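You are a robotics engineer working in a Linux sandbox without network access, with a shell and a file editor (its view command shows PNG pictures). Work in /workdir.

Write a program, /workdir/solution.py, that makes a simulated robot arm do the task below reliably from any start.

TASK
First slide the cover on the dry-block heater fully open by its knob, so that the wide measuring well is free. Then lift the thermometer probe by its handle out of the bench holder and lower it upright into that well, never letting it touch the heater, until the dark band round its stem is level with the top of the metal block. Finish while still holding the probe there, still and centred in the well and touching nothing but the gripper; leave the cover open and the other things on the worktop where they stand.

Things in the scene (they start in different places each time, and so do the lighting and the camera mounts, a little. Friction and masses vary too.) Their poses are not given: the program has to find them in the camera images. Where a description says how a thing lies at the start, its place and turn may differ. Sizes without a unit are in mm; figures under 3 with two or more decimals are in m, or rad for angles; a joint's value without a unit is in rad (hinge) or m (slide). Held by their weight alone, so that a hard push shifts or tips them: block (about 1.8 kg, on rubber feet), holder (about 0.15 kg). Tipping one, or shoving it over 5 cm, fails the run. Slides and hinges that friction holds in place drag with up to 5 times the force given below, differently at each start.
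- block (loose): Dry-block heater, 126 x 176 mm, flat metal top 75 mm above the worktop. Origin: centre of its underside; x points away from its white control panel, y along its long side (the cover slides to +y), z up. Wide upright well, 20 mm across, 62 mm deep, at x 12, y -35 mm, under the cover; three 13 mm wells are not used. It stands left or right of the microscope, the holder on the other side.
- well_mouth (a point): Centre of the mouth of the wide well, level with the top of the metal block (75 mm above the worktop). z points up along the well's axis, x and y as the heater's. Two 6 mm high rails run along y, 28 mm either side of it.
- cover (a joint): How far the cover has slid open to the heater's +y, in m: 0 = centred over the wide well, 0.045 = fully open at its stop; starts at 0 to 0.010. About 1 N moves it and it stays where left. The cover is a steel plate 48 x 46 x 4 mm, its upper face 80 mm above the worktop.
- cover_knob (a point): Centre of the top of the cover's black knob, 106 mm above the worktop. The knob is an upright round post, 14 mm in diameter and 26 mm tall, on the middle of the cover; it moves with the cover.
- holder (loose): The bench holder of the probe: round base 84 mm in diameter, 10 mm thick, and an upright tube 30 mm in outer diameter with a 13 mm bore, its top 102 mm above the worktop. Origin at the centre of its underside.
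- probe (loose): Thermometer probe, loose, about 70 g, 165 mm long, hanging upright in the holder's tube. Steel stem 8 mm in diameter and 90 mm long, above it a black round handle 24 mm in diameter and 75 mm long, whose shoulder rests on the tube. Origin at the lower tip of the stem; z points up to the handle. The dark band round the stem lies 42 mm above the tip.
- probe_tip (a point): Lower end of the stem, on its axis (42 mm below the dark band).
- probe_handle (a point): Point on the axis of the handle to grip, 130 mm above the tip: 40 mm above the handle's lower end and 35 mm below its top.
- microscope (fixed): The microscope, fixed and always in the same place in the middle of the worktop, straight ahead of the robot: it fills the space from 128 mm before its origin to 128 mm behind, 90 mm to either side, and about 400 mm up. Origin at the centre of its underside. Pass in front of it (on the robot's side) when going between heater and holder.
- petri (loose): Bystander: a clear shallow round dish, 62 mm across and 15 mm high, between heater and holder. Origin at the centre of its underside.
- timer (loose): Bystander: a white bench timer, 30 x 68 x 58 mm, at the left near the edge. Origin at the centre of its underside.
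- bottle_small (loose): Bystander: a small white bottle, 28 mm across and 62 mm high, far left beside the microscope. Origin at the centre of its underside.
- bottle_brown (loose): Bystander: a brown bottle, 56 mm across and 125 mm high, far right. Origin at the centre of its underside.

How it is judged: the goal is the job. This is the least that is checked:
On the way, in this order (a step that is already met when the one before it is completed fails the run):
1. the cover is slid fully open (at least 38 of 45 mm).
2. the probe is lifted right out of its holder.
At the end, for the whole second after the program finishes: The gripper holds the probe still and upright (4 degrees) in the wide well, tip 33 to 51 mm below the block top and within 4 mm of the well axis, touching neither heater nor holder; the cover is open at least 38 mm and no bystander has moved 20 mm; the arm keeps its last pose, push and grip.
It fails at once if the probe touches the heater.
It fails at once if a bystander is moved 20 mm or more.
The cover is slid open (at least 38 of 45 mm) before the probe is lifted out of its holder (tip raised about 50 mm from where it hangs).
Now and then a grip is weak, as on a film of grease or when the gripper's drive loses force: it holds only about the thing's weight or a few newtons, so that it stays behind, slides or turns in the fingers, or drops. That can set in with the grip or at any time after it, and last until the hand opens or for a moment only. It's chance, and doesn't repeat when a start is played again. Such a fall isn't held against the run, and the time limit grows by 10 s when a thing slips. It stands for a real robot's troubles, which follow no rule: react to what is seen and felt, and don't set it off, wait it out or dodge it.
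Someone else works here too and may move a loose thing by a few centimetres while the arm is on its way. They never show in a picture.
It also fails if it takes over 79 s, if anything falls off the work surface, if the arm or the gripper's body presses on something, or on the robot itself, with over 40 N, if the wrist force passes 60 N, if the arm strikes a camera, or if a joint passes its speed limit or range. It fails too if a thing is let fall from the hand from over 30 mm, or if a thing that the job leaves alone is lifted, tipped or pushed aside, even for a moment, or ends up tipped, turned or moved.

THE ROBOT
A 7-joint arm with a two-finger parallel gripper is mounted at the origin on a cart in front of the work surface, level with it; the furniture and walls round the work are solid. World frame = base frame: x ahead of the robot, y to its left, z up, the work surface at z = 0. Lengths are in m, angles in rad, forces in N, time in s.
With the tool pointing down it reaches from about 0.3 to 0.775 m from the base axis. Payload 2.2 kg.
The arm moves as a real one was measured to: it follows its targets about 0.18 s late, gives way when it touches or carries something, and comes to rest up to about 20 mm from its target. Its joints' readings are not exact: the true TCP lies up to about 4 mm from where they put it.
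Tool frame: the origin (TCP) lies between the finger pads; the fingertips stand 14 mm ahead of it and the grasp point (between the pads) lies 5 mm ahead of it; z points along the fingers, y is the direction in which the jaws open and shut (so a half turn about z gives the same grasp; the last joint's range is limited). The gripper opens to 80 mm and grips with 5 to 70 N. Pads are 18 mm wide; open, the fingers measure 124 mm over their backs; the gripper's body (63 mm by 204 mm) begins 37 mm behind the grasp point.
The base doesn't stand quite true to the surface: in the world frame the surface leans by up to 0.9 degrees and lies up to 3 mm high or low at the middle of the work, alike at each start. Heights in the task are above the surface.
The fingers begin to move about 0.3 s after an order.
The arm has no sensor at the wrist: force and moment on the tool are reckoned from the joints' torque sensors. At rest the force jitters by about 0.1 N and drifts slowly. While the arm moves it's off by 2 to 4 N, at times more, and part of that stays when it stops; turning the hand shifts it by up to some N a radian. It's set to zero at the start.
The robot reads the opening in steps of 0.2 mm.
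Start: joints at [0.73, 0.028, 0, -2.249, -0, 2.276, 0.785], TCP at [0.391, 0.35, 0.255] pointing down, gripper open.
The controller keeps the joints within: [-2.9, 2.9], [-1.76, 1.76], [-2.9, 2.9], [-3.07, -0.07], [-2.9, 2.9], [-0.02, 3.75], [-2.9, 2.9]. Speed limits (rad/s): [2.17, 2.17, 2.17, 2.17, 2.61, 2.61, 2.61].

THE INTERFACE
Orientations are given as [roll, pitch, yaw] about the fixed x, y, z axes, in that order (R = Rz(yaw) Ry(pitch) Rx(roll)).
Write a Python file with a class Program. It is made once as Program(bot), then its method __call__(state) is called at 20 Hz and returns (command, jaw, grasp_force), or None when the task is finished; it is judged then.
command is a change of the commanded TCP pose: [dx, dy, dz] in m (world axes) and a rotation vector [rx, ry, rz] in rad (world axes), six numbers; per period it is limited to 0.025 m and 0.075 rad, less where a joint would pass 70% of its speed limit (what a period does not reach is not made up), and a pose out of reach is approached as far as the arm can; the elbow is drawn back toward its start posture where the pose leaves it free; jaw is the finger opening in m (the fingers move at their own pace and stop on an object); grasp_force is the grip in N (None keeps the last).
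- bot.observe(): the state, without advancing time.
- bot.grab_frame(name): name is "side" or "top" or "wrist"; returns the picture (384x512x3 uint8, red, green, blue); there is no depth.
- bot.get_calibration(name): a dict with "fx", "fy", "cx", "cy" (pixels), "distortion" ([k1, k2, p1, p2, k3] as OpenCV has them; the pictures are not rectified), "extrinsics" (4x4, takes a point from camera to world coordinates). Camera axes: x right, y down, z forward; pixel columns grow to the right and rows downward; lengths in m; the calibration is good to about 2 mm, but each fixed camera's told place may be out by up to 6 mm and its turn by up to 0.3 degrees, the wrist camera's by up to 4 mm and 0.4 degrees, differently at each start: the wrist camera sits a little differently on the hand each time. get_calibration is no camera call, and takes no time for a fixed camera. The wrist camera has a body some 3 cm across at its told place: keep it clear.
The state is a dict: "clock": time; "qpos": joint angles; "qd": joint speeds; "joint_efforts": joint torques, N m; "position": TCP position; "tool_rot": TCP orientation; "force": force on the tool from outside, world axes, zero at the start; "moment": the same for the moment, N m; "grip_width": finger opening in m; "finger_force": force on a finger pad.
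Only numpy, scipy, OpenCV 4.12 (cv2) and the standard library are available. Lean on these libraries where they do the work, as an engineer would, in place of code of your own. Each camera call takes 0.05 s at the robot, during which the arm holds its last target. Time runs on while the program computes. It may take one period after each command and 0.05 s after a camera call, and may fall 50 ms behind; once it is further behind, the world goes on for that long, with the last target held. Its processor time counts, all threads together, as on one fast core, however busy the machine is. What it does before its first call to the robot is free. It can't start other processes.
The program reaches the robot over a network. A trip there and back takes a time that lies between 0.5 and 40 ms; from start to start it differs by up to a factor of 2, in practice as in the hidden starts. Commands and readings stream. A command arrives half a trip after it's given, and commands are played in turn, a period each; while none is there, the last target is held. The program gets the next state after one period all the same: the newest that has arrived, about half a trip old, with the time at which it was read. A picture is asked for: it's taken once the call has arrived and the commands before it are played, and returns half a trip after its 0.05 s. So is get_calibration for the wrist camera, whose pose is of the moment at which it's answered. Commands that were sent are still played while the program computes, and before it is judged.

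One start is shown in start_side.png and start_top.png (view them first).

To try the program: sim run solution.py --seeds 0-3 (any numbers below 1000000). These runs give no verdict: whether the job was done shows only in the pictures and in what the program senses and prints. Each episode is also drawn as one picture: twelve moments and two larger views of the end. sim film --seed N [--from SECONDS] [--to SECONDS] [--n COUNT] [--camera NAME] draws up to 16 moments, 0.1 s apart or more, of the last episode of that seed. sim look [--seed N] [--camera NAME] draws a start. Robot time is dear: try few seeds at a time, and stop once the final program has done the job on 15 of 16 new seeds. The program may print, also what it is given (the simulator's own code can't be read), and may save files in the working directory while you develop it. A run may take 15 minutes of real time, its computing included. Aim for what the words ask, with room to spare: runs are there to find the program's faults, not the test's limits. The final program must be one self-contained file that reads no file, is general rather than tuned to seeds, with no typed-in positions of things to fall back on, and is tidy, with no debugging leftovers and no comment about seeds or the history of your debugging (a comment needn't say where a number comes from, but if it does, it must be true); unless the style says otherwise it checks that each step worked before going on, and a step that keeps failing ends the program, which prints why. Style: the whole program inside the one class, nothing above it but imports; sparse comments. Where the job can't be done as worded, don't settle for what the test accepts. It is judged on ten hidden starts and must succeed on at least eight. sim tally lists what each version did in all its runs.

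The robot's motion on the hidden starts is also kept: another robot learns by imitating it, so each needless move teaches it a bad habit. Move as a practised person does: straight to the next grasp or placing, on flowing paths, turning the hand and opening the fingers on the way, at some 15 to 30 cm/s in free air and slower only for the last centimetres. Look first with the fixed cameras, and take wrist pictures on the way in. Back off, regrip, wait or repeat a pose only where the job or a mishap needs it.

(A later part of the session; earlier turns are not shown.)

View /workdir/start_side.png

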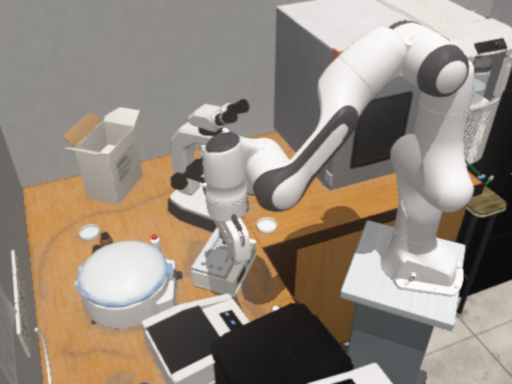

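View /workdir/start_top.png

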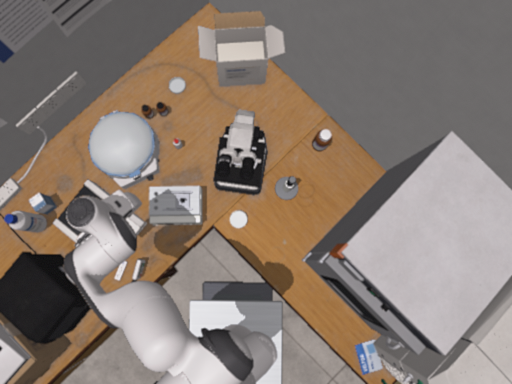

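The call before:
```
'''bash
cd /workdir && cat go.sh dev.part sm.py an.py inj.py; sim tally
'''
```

```text
cat solution.py dev.part > dev.py; sim run ${2:-dev.py} --seeds $1 > out.txt; grep -v -e "^        " -e 'LOG d' -e '^  printed:' out.txt | sed 's/(forces smoothed.*limit)//'
python3 - <<'P'
import re,os
for m in re.finditer(r'seed (\d+): .*?LOG (\S+)',open('out.txt').read(),re.S): os.replace(m[2],f'd/s{m[1]}.pkl')
P


import pickle, time, os
Base = Program
class Program(Base):
    def __init__(s, bot):
        super().__init__(bot); s.L=[]; s.V=[]; s.F=[]; s.name='d/r_%d.pkl'%(time.time_ns()%10**13); s.f=open(s.name,'wb'); print('LOG',s.name)
        g=bot.grab_frame
    def put(s,*a):
        pickle.dump(a,s.f); s.f.flush()
    def __call__(s, st):
        t=time.process_time(); r=super().__call__(st)
        s.put('s',st,r,s.now,s.aim,s.eased,s.commanded[0],s.commanded[1].as_matrix(),s.heater,s.holder,s.held,time.process_time()-t)
        if r is None and os.path.exists('ENDPIC'): s.put('e',s.bot.grab_frame('top'),s.bot.grab_frame('side'),s.bot.get_calibration('side'))
        return r
    def view_of(s,image,lens):
        v=Base.view_of(image,lens); v.id=len(s.V); s.V.append(0); s.put('v',image,lens); return v
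    def look(s):
        v=super().look(); s.put('l',v.id,v.pose,s.mount.copy(),s.state,s.heater,s.holder,s.held,s.well_shows); return v
    def refine(s,view,outline,*a,**k):
        f=super().refine(view,outline,*a,**k); s.put('f',view.id,s.now,outline.__name__,vars(f),view.pose.copy(),s.well_shows); return f
from an import *
def summ(se):
    R=load(se);S=R['s'];H=[];mx=0;lift=0
    for s in S:
        v.readings.clear();v.note(s[0]);v.held=s[9];H.append(v.hand_pose())
    e=S[-1];h=e[7];o=e[8];txt='%3d T %.1f clear %3.0f lean %2.0f/%2.0f cover %.1f'%(se,e[2],v.clearance(np.array(H)).min()*1e3,np.degrees(min(H,key=lambda p:p[2])[4]),np.degrees(H[-1][4]),h[4]*1e3)
    if e[9] is not None:
        for s in S:
            if s[9] is None:continue
            v.readings.clear();v.note(s[0]);v.held=s[9];d=v.tip()-h[:3];d2=v.tip()-o[:3]
            if d[2]<.003 and norm(d[:2])<.05:mx=max(mx,norm(d[:2]))
            if .03<d2[2]<.102 and norm(d2[:2])<.05:lift=max(lift,norm(d2[:2]))
        ax=v.tool[:3,:3]@v.probe_axes(v.held)[:,2]
        txt+=' tip %s max %.1f lift %.1f tilt %.1f held %s'%((d*1e3).round(1),mx*1e3,lift*1e3,np.degrees(np.arccos(ax@v.heater_axes(h)[:,2])),(v.held[:3]*1e3).round(1))
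    t=np.array([s[0]['clock'] for s in S]);sp=norm(np.diff(np.array(H)[:,:3],axis=0),axis=1)/np.maximum(np.diff(t),1e-3)
    print(txt,'still %.1f endv %.1f'%(np.diff(t)[sp<.012].sum(),sp[-2:].max()*1e3))
    w=v.view_of(*R['v'][-1]);w.pose=R['l'][-1][1];c=v.project(w,h[:3]);im=cv2.getRectSubPix(R['v'][-1][0],(90,90),tuple(map(float,np.clip(c,0,500))))[...,::-1]
    return cv2.putText(cv2.resize(cv2.normalize(im,None,0,290,cv2.NORM_MINMAX),None,fx=4,fy=4,interpolation=cv2.INTER_CUBIC),str(se),(3,20),0,.7,(0,0,255),2)
if __name__=='__main__':
    a=sys.argv[1];SE=range(int(a.split('-')[0]),int(a.split('-')[1])+1) if '-' in a else eval(a+',');mont([summ(s) for s in SE],4)
from u import *
import sys,solution
from numpy.linalg import norm
from types import SimpleNamespace as NS
v=solution.Program(None)
def load(seed):
    R={k:[] for k in 'svlfe'}
    with open(f'd/s{seed}.pkl','rb') as f:
        while True:
            try:a=pickle.load(f)
            except Exception:break
            R[a[0]].append(a[1:])
    return R
def draw(view,rows,m=None,s=2,box=None,txt='',im=None):
    if im is None: im=cv2.resize((255*(view.image[...,::-1]/255)**.7).astype('u1'),None,fx=s,fy=s,interpolation=cv2.INTER_CUBIC)
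    px=(v.project(view,rows[:,:3])+.5)*s
    for i,p in enumerate(px):cv2.circle(im,(int(p[0]),int(p[1])),1,(0,255,0) if m is None or m[i] else (0,0,255),-1)
    if box: im=cv2.getRectSubPix(im,box,tuple(map(float,np.clip((px.min(0)+px.max(0))//2,np.array(box)/2,np.array([512,384])*s-np.array(box)/2))))
    return cv2.putText(im,txt,(2,14),0,.5,(0,255,255))
def mont(I,n,fn='m.png'):
    I=I+[I[0]*0]*(-len(I)%n);cv2.imwrite(fn,np.vstack([np.hstack(I[i:i+n]) for i in range(0,len(I),n)]))
def fits(R,t0=0,t1=99):
    for i,t,n,f,T,ws in R['f']:
        if t0<=t<=t1:print(i,'%.2f'%t,n[:6],' '.join('%.1f'%x for x in f['pose']*1e3),'| %.2f'%f['share'],f['visible'].sum())
def frame(R,i,s=1):
    im,lens=R['v'][i];w=v.view_of(im,lens);out=draw(w,np.zeros((0,10)),s=s,txt=str(i))
    for j,t,n,f,T,ws in R['f']:
        if j==i and n[:3]!='pad':
            w.pose=T;v.well_shows=ws;out=draw(w,getattr(v,n)(f['pose'],T[:3,3]),f['matched'],s,im=out,txt='     t=%.1f'%t)
    return out
def curves(R,fn='m2.png'):
    S=R['s'];t=np.array([s[0]['clock'] for s in S]);g=lambda k:np.array([s[0][k] for s in S]);E=[];tn=[s[2] for s in S];ea=np.array([s[4] for s in S])
    for s in S:
        v.readings.clear();v.note(s[0]);v.held=s[9];E.append(v.error_from(np.array([np.interp(v.now-.16,tn,c) for c in ea.T])))
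    E=np.array(E)*1e3;P=g('position')
    plot([('xyz',t,P.T),('speed',t[1:],[norm(np.diff(P,axis=0),axis=1)/np.maximum(np.diff(t),1e-3)]),('err',t,np.clip(E[:,:3].T,-8,8)),('rerr',t,E[:,3:].T),('force',t,g('force').T),('w,ff',t,[g('grip_width')*1e3,g('finger_force')]),('cpu',t,[[min(s[-1],.15) for s in S]])],fn,h=170)
from collections import deque
from types import SimpleNamespace

import cv2
import numpy as np
from numpy.linalg import norm
from scipy.interpolate import interp1d
from scipy.ndimage import gaussian_filter1d
from scipy.optimize import least_squares
from scipy.spatial.transform import Rotation


class Program:
    """Slides the heater's cover open, then holds the thermometer probe in the wide well."""

    DARK, LIGHT, GREY, ANY = range(4)  # how an outline stands out from its surroundings

    PAD_EDGES = (((6.9, 10.9, 13.6), (9.2, 9.0, -4), (0, 1, 0)),  # ends in mm, outward direction
                 ((8.7, 8.2, -4), (-8.7, 8.2, -4), (0, 1, 0)),
                 ((-8.6, 8.2, -4), (-8.6, 0, -4), (-1, 0, 0)),
                 ((6.9, 1, 13.6), (6.9, 10.9, 13.6), (1, 0, 0)))
    PAD = 0.005  # grasp point ahead of the TCP
    TRAVEL = 0.045
    BAND = 0.042
    STICK_OUT = 0.137  # grasp point above the tip; leaves a gap between the handle and the palm

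    # Keep-out boxes for what never moves (centre, half size, yaw): three for the microscope, one for the cabinet.
    FIXTURES = (((0.65, -0.008, 0.1), (0.13, 0.09, 0.1), -0.08),
                ((0.67, -0.012, 0.2), (0.1, 0.05, 0.18), -0.08),
                ((0.55, -0.002, 0.37), (0.045, 0.055, 0.04), -0.08),
                ((0.26, -0.589, 0.24), (0.225, 0.28, 0.245), -np.pi / 4))
    HAND_BALLS = np.array([(0, y, z, 0.03) for y in (-0.075, 0, 0.075) for z in (-0.06, -0.085)]
                          + [(0, 0, z, 0.047) for z in (-0.14, -0.2, -0.255)]
                          + [(0.072, 0.011, -0.084, 0.022), (0, 0.055, -0.125, 0.03)])
    ARM_BALLS = np.array([(0, 0, 0, 0.05), (0, 0.04, 0, 0.052), (0, 0.08, 0, 0.052), (-0.06, 0.085, 0, 0.04),
                          (-0.12, 0.075, 0, 0.04), (-0.18, 0.04, 0, 0.055), (-0.22, 0, 0, 0.06)])
    MARGIN = 0.02
    METRIC = np.array([1, 1, 1, 0.28, 0.35, 0.35])  # path length per unit of a hand pose

    # The arm's links: a, d and quarter turns of twist.
    LINKS = np.array([(0, 0.333, 0), (0, 0, -1), (0, 0.316, 1), (0.0825, 0, 1), (-0.0825, 0.384, -1),
                      (0, 0, 1), (0.088, 0.2056, 1)])
    # A rough model of how its joints read and respond.
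    JOINT_OFFSETS = np.array([0, 0, 0, 0, 0.026, -0.004, -0.046])
    STIFFNESS, TOOL_STIFFNESS = np.array([108, 35, 74, 18, 39, 44, 7.5]), np.repeat([303, 10.8], 3)
    DAMPING, TOOL_DAMPING = np.array([14.4, 6.7, 10.7, 5.5, 4.4, 5.2, 0.96]), np.repeat([29, 1.6], 3)
    INERTIA, WRIST_MASS = np.array([0.27, 0.6, 0.18, 0.15, 0.09, 0.09, 0.08]), 4.5
    FRICTION = np.array([0.99, 1.01, 0.54, 0.78, 0.89, 1.0, 0.35])
    SAG = np.array([-0.7, -0.48, -0.19, 0.58, -0.19, -0.59, -0.02])
    LAG = 0.16

    def __init__(self, bot):
        cv2.setNumThreads(1)
        self.bot = bot
        self.state = self.axes = self.pivots = self.lens = self.mount = None
        self.aim = self.eased = self.commanded = None
        self.trim, self.rate, self.rubbing = np.zeros(6), np.zeros(6), np.zeros(7)
        self.readings, self.aims = deque(maxlen=8), deque(maxlen=12)
        self.jaw, self.squeeze = 0.08, 20.0
        self.heater = self.holder = self.held = self.gripped = None
        self.slips = self.unseen = 0
        self.well_shows = self.picture_due = self.regrip = False
        self.looked_at = -np.inf
        self.obstacles = list(self.FIXTURES)
        self.plate, self.rails, self.well = self.heater_edges()
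        self.steps = self.job()

    def __call__(self, state):
        self.note(state)
        try:
            if norm(state["force"]) > 30:
                raise RuntimeError("the arm is pressing on something")
            command = next(self.steps, None)
        except RuntimeError as reason:
            self.say(f"stopped: {reason}")
            return None
        return None if command is None else (command, self.jaw, self.squeeze)

    # ---- The job ----

    def job(self):
        self.aim = self.eased = self.hand_pose()
        self.aims.append((self.now, self.aim))
        self.commanded = self.state["position"], Rotation.from_euler("xyz", self.state["tool_rot"])
        self.calibrate_wrist()
        self.survey()
        yield self.servo()
        yield from self.insist(self.open_cover, "the cover would not open")
        yield from self.insist(self.dip_probe, "the probe could not be brought into the well")

    def say(self, message):
        print(f"{self.now:.1f} s: {message}")

    @staticmethod
    def insist(step, complaint, tries=4):
        for _ in range(tries):
            if (yield from step()):
                return
        raise RuntimeError(complaint)

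    def calibrate_wrist(self):
        """Finds where the wrist camera sits from where it sees the finger pads."""
        self.lens = self.bot.get_calibration("wrist")
        told = np.eye(4)
        told[:3, 3], told[:3, :3] = self.commanded[0], self.commanded[1].as_matrix()
        self.mount = np.linalg.solve(told, self.lens["extrinsics"])
        view = self.from_hand(self.look())
        shift = self.search(view, self.pad_outline, np.outer([-0.003, 0, 0.003], [0, 0, 1]),
                            self.grid(0.009, 0.006, 0.001), 1.5)
        pads = self.refine(view, self.pad_outline, shift, [0.004] * 3)
        if pads.share > 0.45:
            self.mount[:3, 3] -= pads.pose
        else:
            self.say("the finger pads are not seen; using the wrist camera's told place")

    def survey(self):
        view = self.view_of(self.bot.grab_frame("top"), self.bot.get_calibration("top"))
        starts = [[0.52, y, 0.075, yaw, 0.005, 0, 0] for y in (-0.27, 0.21) for yaw in np.linspace(-0.4, 0.4, 9)]
        pose = self.search(view, self.heater_outline, np.array(starts), self.grid(0.14, 0.14, 0.005), 1)
        heater = self.refine(view, self.heater_outline, pose, [0.01, 0.01, 0.002, 0.1, 0.003, 0.001, 0.001],
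                             reaches=(2, 2))
        starts = [[x, -np.sign(pose[1]) * y, 0, 0, 0, 0, 0] for x in (0.41, 0.59) for y in (0.14, 0.32)]
        pose = self.search(view, self.holder_outline, np.array(starts), self.grid(0.09, 0.09, 0.004), 1)
        holder = self.refine(view, self.holder_outline, pose, [0.01, 0.01] + [0.001] * 5, reaches=(2, 2))
        if min(heater.share, holder.share) < 0.45:
            raise RuntimeError("the top camera does not show both the heater and the holder")
        self.heater, self.holder = heater.pose, holder.pose
        cap = self.search(view, self.cap_outline, [np.array([0.7, -0.31, 0.125])], self.grid(0.12, 0.14, 0.004), 1)
        self.obstacles.append((cap * [1, 1, 0.5], (0.023, 0.023, 0.0625), 0))

    def knob(self, travel):
        yaw = self.heater[3]
        return self.heater[:3] + [-travel * np.sin(yaw), travel * np.cos(yaw), 0.024]

    def handle(self):
        return self.holder[:3] + self.holder_axes(self.holder) @ [*self.holder[3:5], 0.012 + self.STICK_OUT]

    def lift_points(self):
        return [self.handle() + [0, 0, up] for up in (0, 0.05, 0.11)]

    def dip_points(self):
        return [self.heater[:3] + [0, 0, self.STICK_OUT + up] for up in (-self.BAND, 0, 0.045)]

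    def tip(self):
        return self.tool[:3] @ [*self.tip_in_hand(self.held), 1]

    def upright_at(self, tip, yaw):
        pose = np.array([0, 0, 0, yaw, self.held[3], -self.held[4]])
        pose[:3] = tip - self.hand_axes(pose).apply(self.tip_in_hand(self.held) - [0, 0, self.PAD])
        return pose

    def open_cover(self):
        self.jaw, self.squeeze = 0.04, 30.0
        (yaw,), lean = self.posture([[self.knob(0), self.knob(self.TRAVEL)]])
        if not (yield from self.reach(lambda: np.r_[self.knob(self.heater[4]), yaw, lean, 0], self.track_heater,
                                      drop=0.065, gate=0.028, slow=0.08, tolerance=0.005)):
            return False
        if (yield from self.close_on(0.014)):
            yield from self.slide_cover()
        yield from self.let_go(0.04)
        view = self.look_past_fingers()
        travels = self.heater + np.outer(np.arange(0.001, 0.046, 0.002) - self.heater[4], np.eye(7)[4])
        self.heater = self.search(view, self.heater_outline, travels, self.grid(0.003, 0.003, 0.001), 2)
        self.well_shows = self.track_heater(view, 0.005) and self.heater[4] > self.TRAVEL - 0.003
        if not self.well_shows:
            self.say("the cover is not seen fully open")
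        return self.well_shows

    def slide_cover(self):
        """Draws the gripped knob along the rails until it stands against the stop."""
        along = np.r_[self.knob(1) - self.knob(0), 0, 0, 0]
        start, trim, stroke = self.hand_pose(), self.trim, self.TRAVEL - self.heater[4]
        progress = deque([-1], maxlen=3)

        def steer(done, left):
            progress.append((self.hand_pose() - start) @ along - stroke)
            if progress[-1] > 0.005 or (progress[-1] > -0.001 and np.ptp(progress) < 0.0006):
                return None
            return max(0.018, 8 * (stroke - done)), 0

        yield from self.follow([self.aim, self.aim + (stroke + 0.016) * along], 0.09, steer)
        self.aim = self.aim + ((self.hand_pose() - self.aim) @ along) * along
        self.trim = trim

    def take_probe(self):
        self.jaw, self.squeeze = 0.055, 40.0
        (yaw, _), lean = self.posture([self.lift_points(), self.dip_points()])
        drop = 0.085 if norm(self.aim[:3] - self.handle()) > 0.012 else 0.008
        if not (yield from self.reach(lambda: np.r_[self.handle(), yaw, lean, 0], self.track_holder,
                                      drop=drop, gate=0.6 * drop, slow=0.1, tolerance=0.005)):
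            return False
        if (yield from self.close_on(0.024)) and self.state["finger_force"] > 10:
            self.aim = np.r_[self.hand_pose()[:3], self.aim[3:]]
            grasped = np.linalg.solve(self.tool, [*self.handle(), 1])
< truncated lines 277-757 >
... b, outward, kind, count):
        a, b = np.asarray(a, float), np.asarray(b, float)
        rows = np.empty((count, 10))
        rows[:, :3] = a + np.outer((np.arange(count) + 0.5) / count, b - a)
        rows[:, 3:6], rows[:, 6:9], rows[:, 9] = (b - a) / norm(b - a), outward, kind
        return rows

    @staticmethod
    def arc(centre, radius, kind, count, middle=0.0, half=np.pi):
        angle = middle + half * ((2 * np.arange(count) + 1) / count - 1)
        rows = np.zeros((count, 10))
        rows[:, 6], rows[:, 7], rows[:, 9] = np.cos(angle), np.sin(angle), kind
        rows[:, 3], rows[:, 4] = -rows[:, 7], rows[:, 6]
        rows[:, :3] = centre + radius * rows[:, 6:9]
        return rows

    def post(self, eye, radius, low, high, foot, count):
        """The near rim of a dark upright cylinder's foot (radius, height), and its two sides from low to high."""
        facing = np.arctan2(eye[1], eye[0])
        half = np.arccos(radius / max(norm(eye[:2]), 1.01 * radius))
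        parts = [self.arc([0, 0, foot[1]], foot[0], self.DARK, count, facing, 0.75 * half)]
        for angle in (facing - half, facing + half):
            out = np.array([np.cos(angle), np.sin(angle), 0])
            parts.append(self.line(radius * out + [0, 0, low], radius * out + [0, 0, high], out, self.DARK, count))
        return parts

    @staticmethod
    def placed(parts, origin, rot):
        rows = np.vstack(parts)
        rows[:, :9] = (rows[:, :9].reshape(-1, 3) @ rot.T).reshape(-1, 9)
        rows[:, :3] += origin
        return rows

    @staticmethod
    def heater_axes(pose):
        return Rotation.from_euler("zxy", pose[[3, 5, 6]]).as_matrix()

    def heater_outline(self, pose, eye):
        """pose: well mouth (3), yaw, cover travel, tilt (2). The knob comes first."""
        rot = self.heater_axes(pose)
        eye = (eye - pose[:3]) @ rot
        knob = self.post(eye - [0, pose[4], 0], 0.0069, 0.015, 0.028, (0.008, 0.0057), 6)
        knob.append(self.arc([0, 0, 0.0287], 0.0067, self.DARK, 8, np.arctan2(pose[4] - eye[1], -eye[0]), 1.3))
        parts = [self.placed(knob, [0, pose[4], 0], np.eye(3)), self.plate, self.rails.copy()]
        parts[-1][:, 2] = 0.006 * (np.sum((eye - self.rails[:, :3]) * self.rails[:, 6:9], axis=1) < 0)
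        return self.placed(parts + [self.well] if self.well_shows else parts, pose[:3], rot)

    def heater_edges(self):
        """The fixed edges on top of the heater, with the mouth of the wide well as origin."""
        side, near, far = 0.0502, -0.0507, 0.1205
        plate = [self.line([side, near, 0], [side, far, 0], [1, 0, 0], self.LIGHT, 12),
                 self.line([-0.046, near, 0], [side, near, 0], [0, -1, 0], self.LIGHT, 10),
                 self.line([-0.046, far, 0], [side, far, 0], [0, 1, 0], self.LIGHT, 8)]
        plate += [self.arc([0.0023 + x, 0.097, 0], 0.0065, self.DARK, 10) for x in (-0.024, 0, 0.024)]
        rails = []
        for x in (-0.0283, 0.0283):
            for out, end in ((-1, -0.026), (1, 0.072)):
                flank = x + 0.003 * out
                rails += [self.line([flank, -0.026, 0], [flank, 0.072, 0], [out, 0, 0], self.DARK, 5),
                          self.line([x - 0.002, end, 0], [x + 0.002, end, 0], [0, out, 0], self.DARK, 2)]
        return np.vstack(plate), np.vstack(rails), self.arc([0, 0, 0], 0.0101, self.DARK, 30)

    @staticmethod
    def holder_axes(pose):
        return Rotation.from_euler("xy", pose[5:]).as_matrix()

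    def hoop(self, eye, radius, height, lighter):
        """The near side of an edge round the probe; lighter says whether that is above (1) or below (-1)."""
        rows = self.arc([0, 0, height], radius, self.DARK, 6, np.arctan2(eye[1], eye[0]), 1.0)
        rows[:, 6:9] = 0, 0, lighter
        return rows

    def handle_parts(self, eye, upto):
        """The handle's shoulder, sides and grey ring, with the probe's tip as origin."""
        return [*self.post(eye, 0.0118, 0.097, upto, (0.011, 0.091), 10),
                self.hoop(eye, 0.0124, 0.1506, 1), self.hoop(eye, 0.0118, 0.1547, -1)]

    def holder_outline(self, pose, eye):
        """pose: centre of the underside (3), sideways offset of the probe (2), tilt (2)."""
        rot = self.holder_axes(pose)
        eye = (eye - pose[:3]) @ rot
        if self.held is None:
            tip = [*pose[3:5], 0.012]
            cap = self.arc([0, 0, 0.165], 0.0104, self.ANY, 14)
            parts = [self.placed([*self.handle_parts(eye - tip, 0.148), cap], tip, np.eye(3))]
        else:
            parts = [self.arc([0, 0, 0.102], 0.0065, self.DARK, 16), self.arc([0, 0, 0.102], 0.015, self.LIGHT, 24)]
        parts.append(self.arc([0, 0, 0], 0.0417, self.GREY, 32, np.arctan2(eye[1], eye[0]), 2.4))
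        parts[-1][:, 2] = 0.01 * (parts[-1][:, 6:9] @ eye < 0.042)
        return self.placed(parts, pose[:3], rot)

    @staticmethod
    def probe_axes(pose):
        return Rotation.from_euler("xy", [np.pi + pose[4], pose[3]]).as_matrix()

    def probe_outline(self, pose, eye):
        """pose, in the tool frame: the point of the handle meant to be gripped (3), pitch, roll."""
        rot, tip = self.probe_axes(pose), self.tip_in_hand(pose)
        eye = (eye - tip) @ rot
        band = [self.hoop(eye, 0.0041, 0.0397, -1), self.hoop(eye, 0.0041, 0.0434, 1)]
        return self.placed(band + self.handle_parts(eye, 0.122), tip, rot)

    def tip_in_hand(self, pose):
        return pose[:3] - self.STICK_OUT * self.probe_axes(pose)[:, 2]

    def cap_outline(self, centre, eye):
        """The brown bottle's white cap."""
        return np.vstack([self.arc(centre, 0.02, kind, 16) for kind in (self.LIGHT, self.GREY)])

    def pad_outline(self, shift, eye):
        """The dark finger pads in the tool frame."""
        parts = []
        for mirror in (np.array([1, 1, 1]), np.array([1, -1, 1])):
            for a, b, outward in self.PAD_EDGES:
                ends = (np.array([a, b]) / 1000 + [0, self.state["grip_width"] / 2, 0]) * mirror
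                parts.append(self.line(*ends, outward * mirror, self.DARK, 8))
        return self.placed(parts, shift, np.eye(3))

    # ---- Matching outlines to pictures ----

    @staticmethod
    def project(view, points):
        local = (points - view.pose[:3, 3]) @ view.pose[:3, :3]
        flat = np.clip(local[..., :2] / np.maximum(local[..., 2:], 1e-3), -1.2, 1.2)
        lens = view.lens
        flat *= 1 + lens["distortion"][0] * (flat[..., :1] ** 2 + flat[..., 1:] ** 2)
        return flat * [lens["fx"], lens["fy"]] + [lens["cx"], lens["cy"]]

    @staticmethod
    def sample(image, pixels):
        return cv2.remap(image, pixels.astype(np.float32), None, cv2.INTER_LINEAR)

    def pixel_normals(self, view, rows):
        pixels = self.project(view, rows[:, :3])
        along = self.project(view, rows[:, :3] + 1e-4 * rows[:, 3:6]) - pixels
        out = self.project(view, rows[:, :3] + 1e-4 * rows[:, 6:9]) - pixels
        normals = along[:, ::-1] * [1, -1] / (norm(along, axis=1, keepdims=True) + 1e-12)
        return pixels, normals * np.sign(np.sum(normals * out, axis=1, keepdims=True))

    def edge_field(self, view, blur):
        """Soft unit gradients of brightness and of woodiness, which shadows hardly change."""
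        red, green, blue = cv2.split(cv2.GaussianBlur(view.image, (0, 0), blur))
        total = red + green + blue + 30
        field = []
        for channel, floor in ((cv2.log(total), 0.06), ((red - blue) / total, 0.025)):
            gx, gy = (cv2.Sobel(channel, -1, i, 1 - i, scale=blur / 8) for i in (1, 0))
            scale = view.clear / cv2.sqrt(gx * gx + gy * gy + floor ** 2)
            field += [gx * scale, gy * scale]
        return cv2.merge(field)

    def search(self, view, outline, poses, shifts, blur):
        """The best of the poses, each tried at all the shifts (one list for all, or one for each)."""
        field = self.edge_field(view, blur)
        best, best_score = None, -np.inf
        for pose, shifts in zip(poses, np.broadcast_to(shifts, (len(poses), *np.shape(shifts)[-2:]))):
            rows = outline(pose, view.pose[:3, 3])
            rows = rows[rows[:, 9] != self.ANY]
            normals = self.pixel_normals(view, rows)[1]
            kind = rows[:, 9:]
            weights = np.hstack([normals * (kind == self.DARK) - normals * (kind == self.LIGHT),
                                 normals * (kind == self.GREY)])
            seen = self.sample(field, self.project(view, rows[:, :3] + shifts[:, None]))
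            scores = seen.reshape(len(shifts), -1) @ weights.ravel().astype(np.float32)
            if scores.max() > best_score:
                best, best_score = pose.copy(), scores.max()
                best[:3] += shifts[scores.argmax()]
        return best

    @staticmethod
    def grid(reach_x, reach_y, step):
        x, y = np.meshgrid(*(step * np.arange(-round(r / step), round(r / step) + 1) for r in (reach_x, reach_y)))
        return np.column_stack([x.ravel(), y.ravel(), np.zeros(x.size)])

    def edge_offsets(self, view, pixels, normals, kind, reach):
        """Distance along each normal to the edge of the right kind, and whether there is one."""
        steps = np.arange(-reach - 1.5, reach + 1.6, 0.5)
        profile = self.sample(view.image, pixels[:, None] + steps[:, None] * normals[:, None])
        inner, outer = profile[:, :-4], profile[:, 4:]
        strength = norm(outer - inner, axis=2)
        total = profile.sum(axis=2) + 30
        wood = (profile[..., 0] - profile[..., 2]) / total
        rise, browner = total[:, 4:] - total[:, :-4], wood[:, 4:] - wood[:, :-4] > 0.05
        kind = kind[:, None]
        fits = np.select([kind == self.DARK, kind == self.LIGHT, kind == self.GREY],
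                         [rise > 0, (rise < 0) | browner, browner], True)
        contrast = (strength / (total[:, 4:] + total[:, :-4]))[:, 1:-1]
        before, peak, after = strength[:, :-2], strength[:, 1:-1], strength[:, 2:]
        merit = (peak > before) * (peak >= after) * (peak > 6) * fits[:, 1:-1] * np.sqrt(contrast)
        merit = merit * np.exp(-0.5 * (steps[3:-3] / reach) ** 2)
        pick = np.arange(len(pixels)), merit.argmax(axis=1)
        fraction = (after - before)[pick] / np.maximum((2 * peak - before - after)[pick], 1e-6) / 2
        found = merit[pick] > 0
        return np.where(found, steps[3:-3][pick[1]] + 0.5 * fraction, 0), found

    def refine(self, view, outline, pose, spread, prior=None, reaches=(5, 3, 2)):
        """Robust fit of an outline to the nearby edges; spread is how far each number may be from the prior."""
        prior = pose if prior is None else prior
        spread, eye = np.asarray(spread), view.pose[:3, 3]
        for reach in reaches:
            rows = outline(pose, eye)
            pixels, normals = self.pixel_normals(view, rows)
            visible = self.sample(view.clear, pixels[None])[0] > 0.99
            offsets, found = self.edge_offsets(view, pixels, normals, rows[:, 9], reach)
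            found &= visible
            nudged = np.array([outline(pose + d, eye)[:, :3] for d in np.diag(spread * 0.01)])
            slopes = 100 * np.sum((self.project(view, nudged) - pixels) * normals, axis=2).T
            change = np.zeros(len(pose))
            for scale in np.geomspace(reach * 0.6, 0.5, 6):
                weighted = slopes.T * found / (1 + ((offsets - slopes @ change) / scale) ** 2)
                change = np.linalg.solve(weighted @ slopes + np.eye(len(pose)),
                                         weighted @ offsets + (prior - pose) / spread)
            pose = pose + change * spread
        matched = found & (np.abs(offsets - slopes @ change) < 0.9)
        return SimpleNamespace(pose=pose, matched=matched, visible=visible,
                               share=matched.sum() / max(visible.sum(), 0.6 * len(visible)))


import pickle, time, os
Base = Program
class Program(Base):
    def __init__(s, bot):
        super().__init__(bot); s.L=[]; s.V=[]; s.F=[]; s.name='d/r_%d.pkl'%(time.time_ns()%10**13); s.f=open(s.name,'wb'); print('LOG',s.name)
        g=bot.grab_frame
    def put(s,*a):
        pickle.dump(a,s.f); s.f.flush()
    def __call__(s, st):
        t=time.process_time(); r=super().__call__(st)
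        s.put('s',st,r,s.now,s.aim,s.eased,s.commanded[0],s.commanded[1].as_matrix(),s.heater,s.holder,s.held,time.process_time()-t)
        if r is None and os.path.exists('ENDPIC'): s.put('e',s.bot.grab_frame('top'),s.bot.grab_frame('side'),s.bot.get_calibration('side'))
        return r
    def view_of(s,image,lens):
        v=Base.view_of(image,lens); v.id=len(s.V); s.V.append(0); s.put('v',image,lens); return v
    def look(s):
        v=super().look(); s.put('l',v.id,v.pose,s.mount.copy(),s.state,s.heater,s.holder,s.held,s.well_shows); return v
    def refine(s,view,outline,*a,**k):
        f=super().refine(view,outline,*a,**k); s.put('f',view.id,s.now,outline.__name__,vars(f),view.pose.copy(),s.well_shows); return f

Dev = Program
class Program(Dev):
    stage=0;t0=0
    def survey(s):
        super().survey(); s.holder=s.holder+[.022,-.022,0,0,0,0,0]
    def slide_cover(s):
        if s.stage==0:
            s.stage=1;print('INJECT short slide');yield from s.follow([s.aim,s.aim+np.r_[s.knob(.02)-s.knob(0),0,0,0]],.05,lambda a,b:(.05,0));yield from s.pause(.4)
        else: yield from super().slide_cover()
    def __call__(s,st):
        r=super().__call__(st)
        if r is None: return r
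        if s.stage==1 and s.held is not None and s.tip()[2]>.018 and s.gripped is not None: s.stage=2;s.t0=s.now;print('INJECT loose jaw in lift',s.now)
        if s.stage==2:
            if s.now<s.t0+.25: return r[0],.027,r[2]
            s.stage=3
        if s.stage==3 and s.held is not None and abs(s.tip()[1])<.03: s.stage=4;s.slips=3;print('INJECT regrip demand',s.now)
        return r
version 1, grab.py: 2 runs, on seeds 0-1; peak wrist force 0 N, highest fall 0 mm, largest shift of a thing to be left alone 0 mm
version 2, ex1.py: 1 runs, on seeds 0; peak wrist force 1 N, highest fall 0 mm, largest shift of a thing to be left alone 0 mm
version 3, dev.py: 2 runs, on seeds 0,16; peak wrist force 4 N, highest fall 0 mm, largest shift of a thing to be left alone 0 mm
version 4, dev.py: 4 runs, on seeds 2,4,16,22; peak wrist force 10 N, highest fall 0 mm, largest shift of a thing to be left alone 0 mm
version 5, dev.py: 4 runs, on seeds 1-2,5,15; peak wrist force 9 N, highest fall 0 mm, largest shift of a thing to be left alone 0 mm
version 6, dev.py: 6 runs, on seeds 1,15,37,51,55,75; peak wrist force 8 N, highest fall 0 mm, largest shift of a thing to be left alone 0 mm
version 7, dev.py: 6 runs, on seeds 1,15,25,55,58,75; peak wrist force 8 N, highest fall 0 mm, largest shift of a thing to be left alone 0 mm
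version 8, inj.py: 1 runs, on seeds 10; peak wrist force 13 N, highest fall 14 mm, largest shift of a thing to be left alone 0 mm
The program as it stands hasn't run.
```

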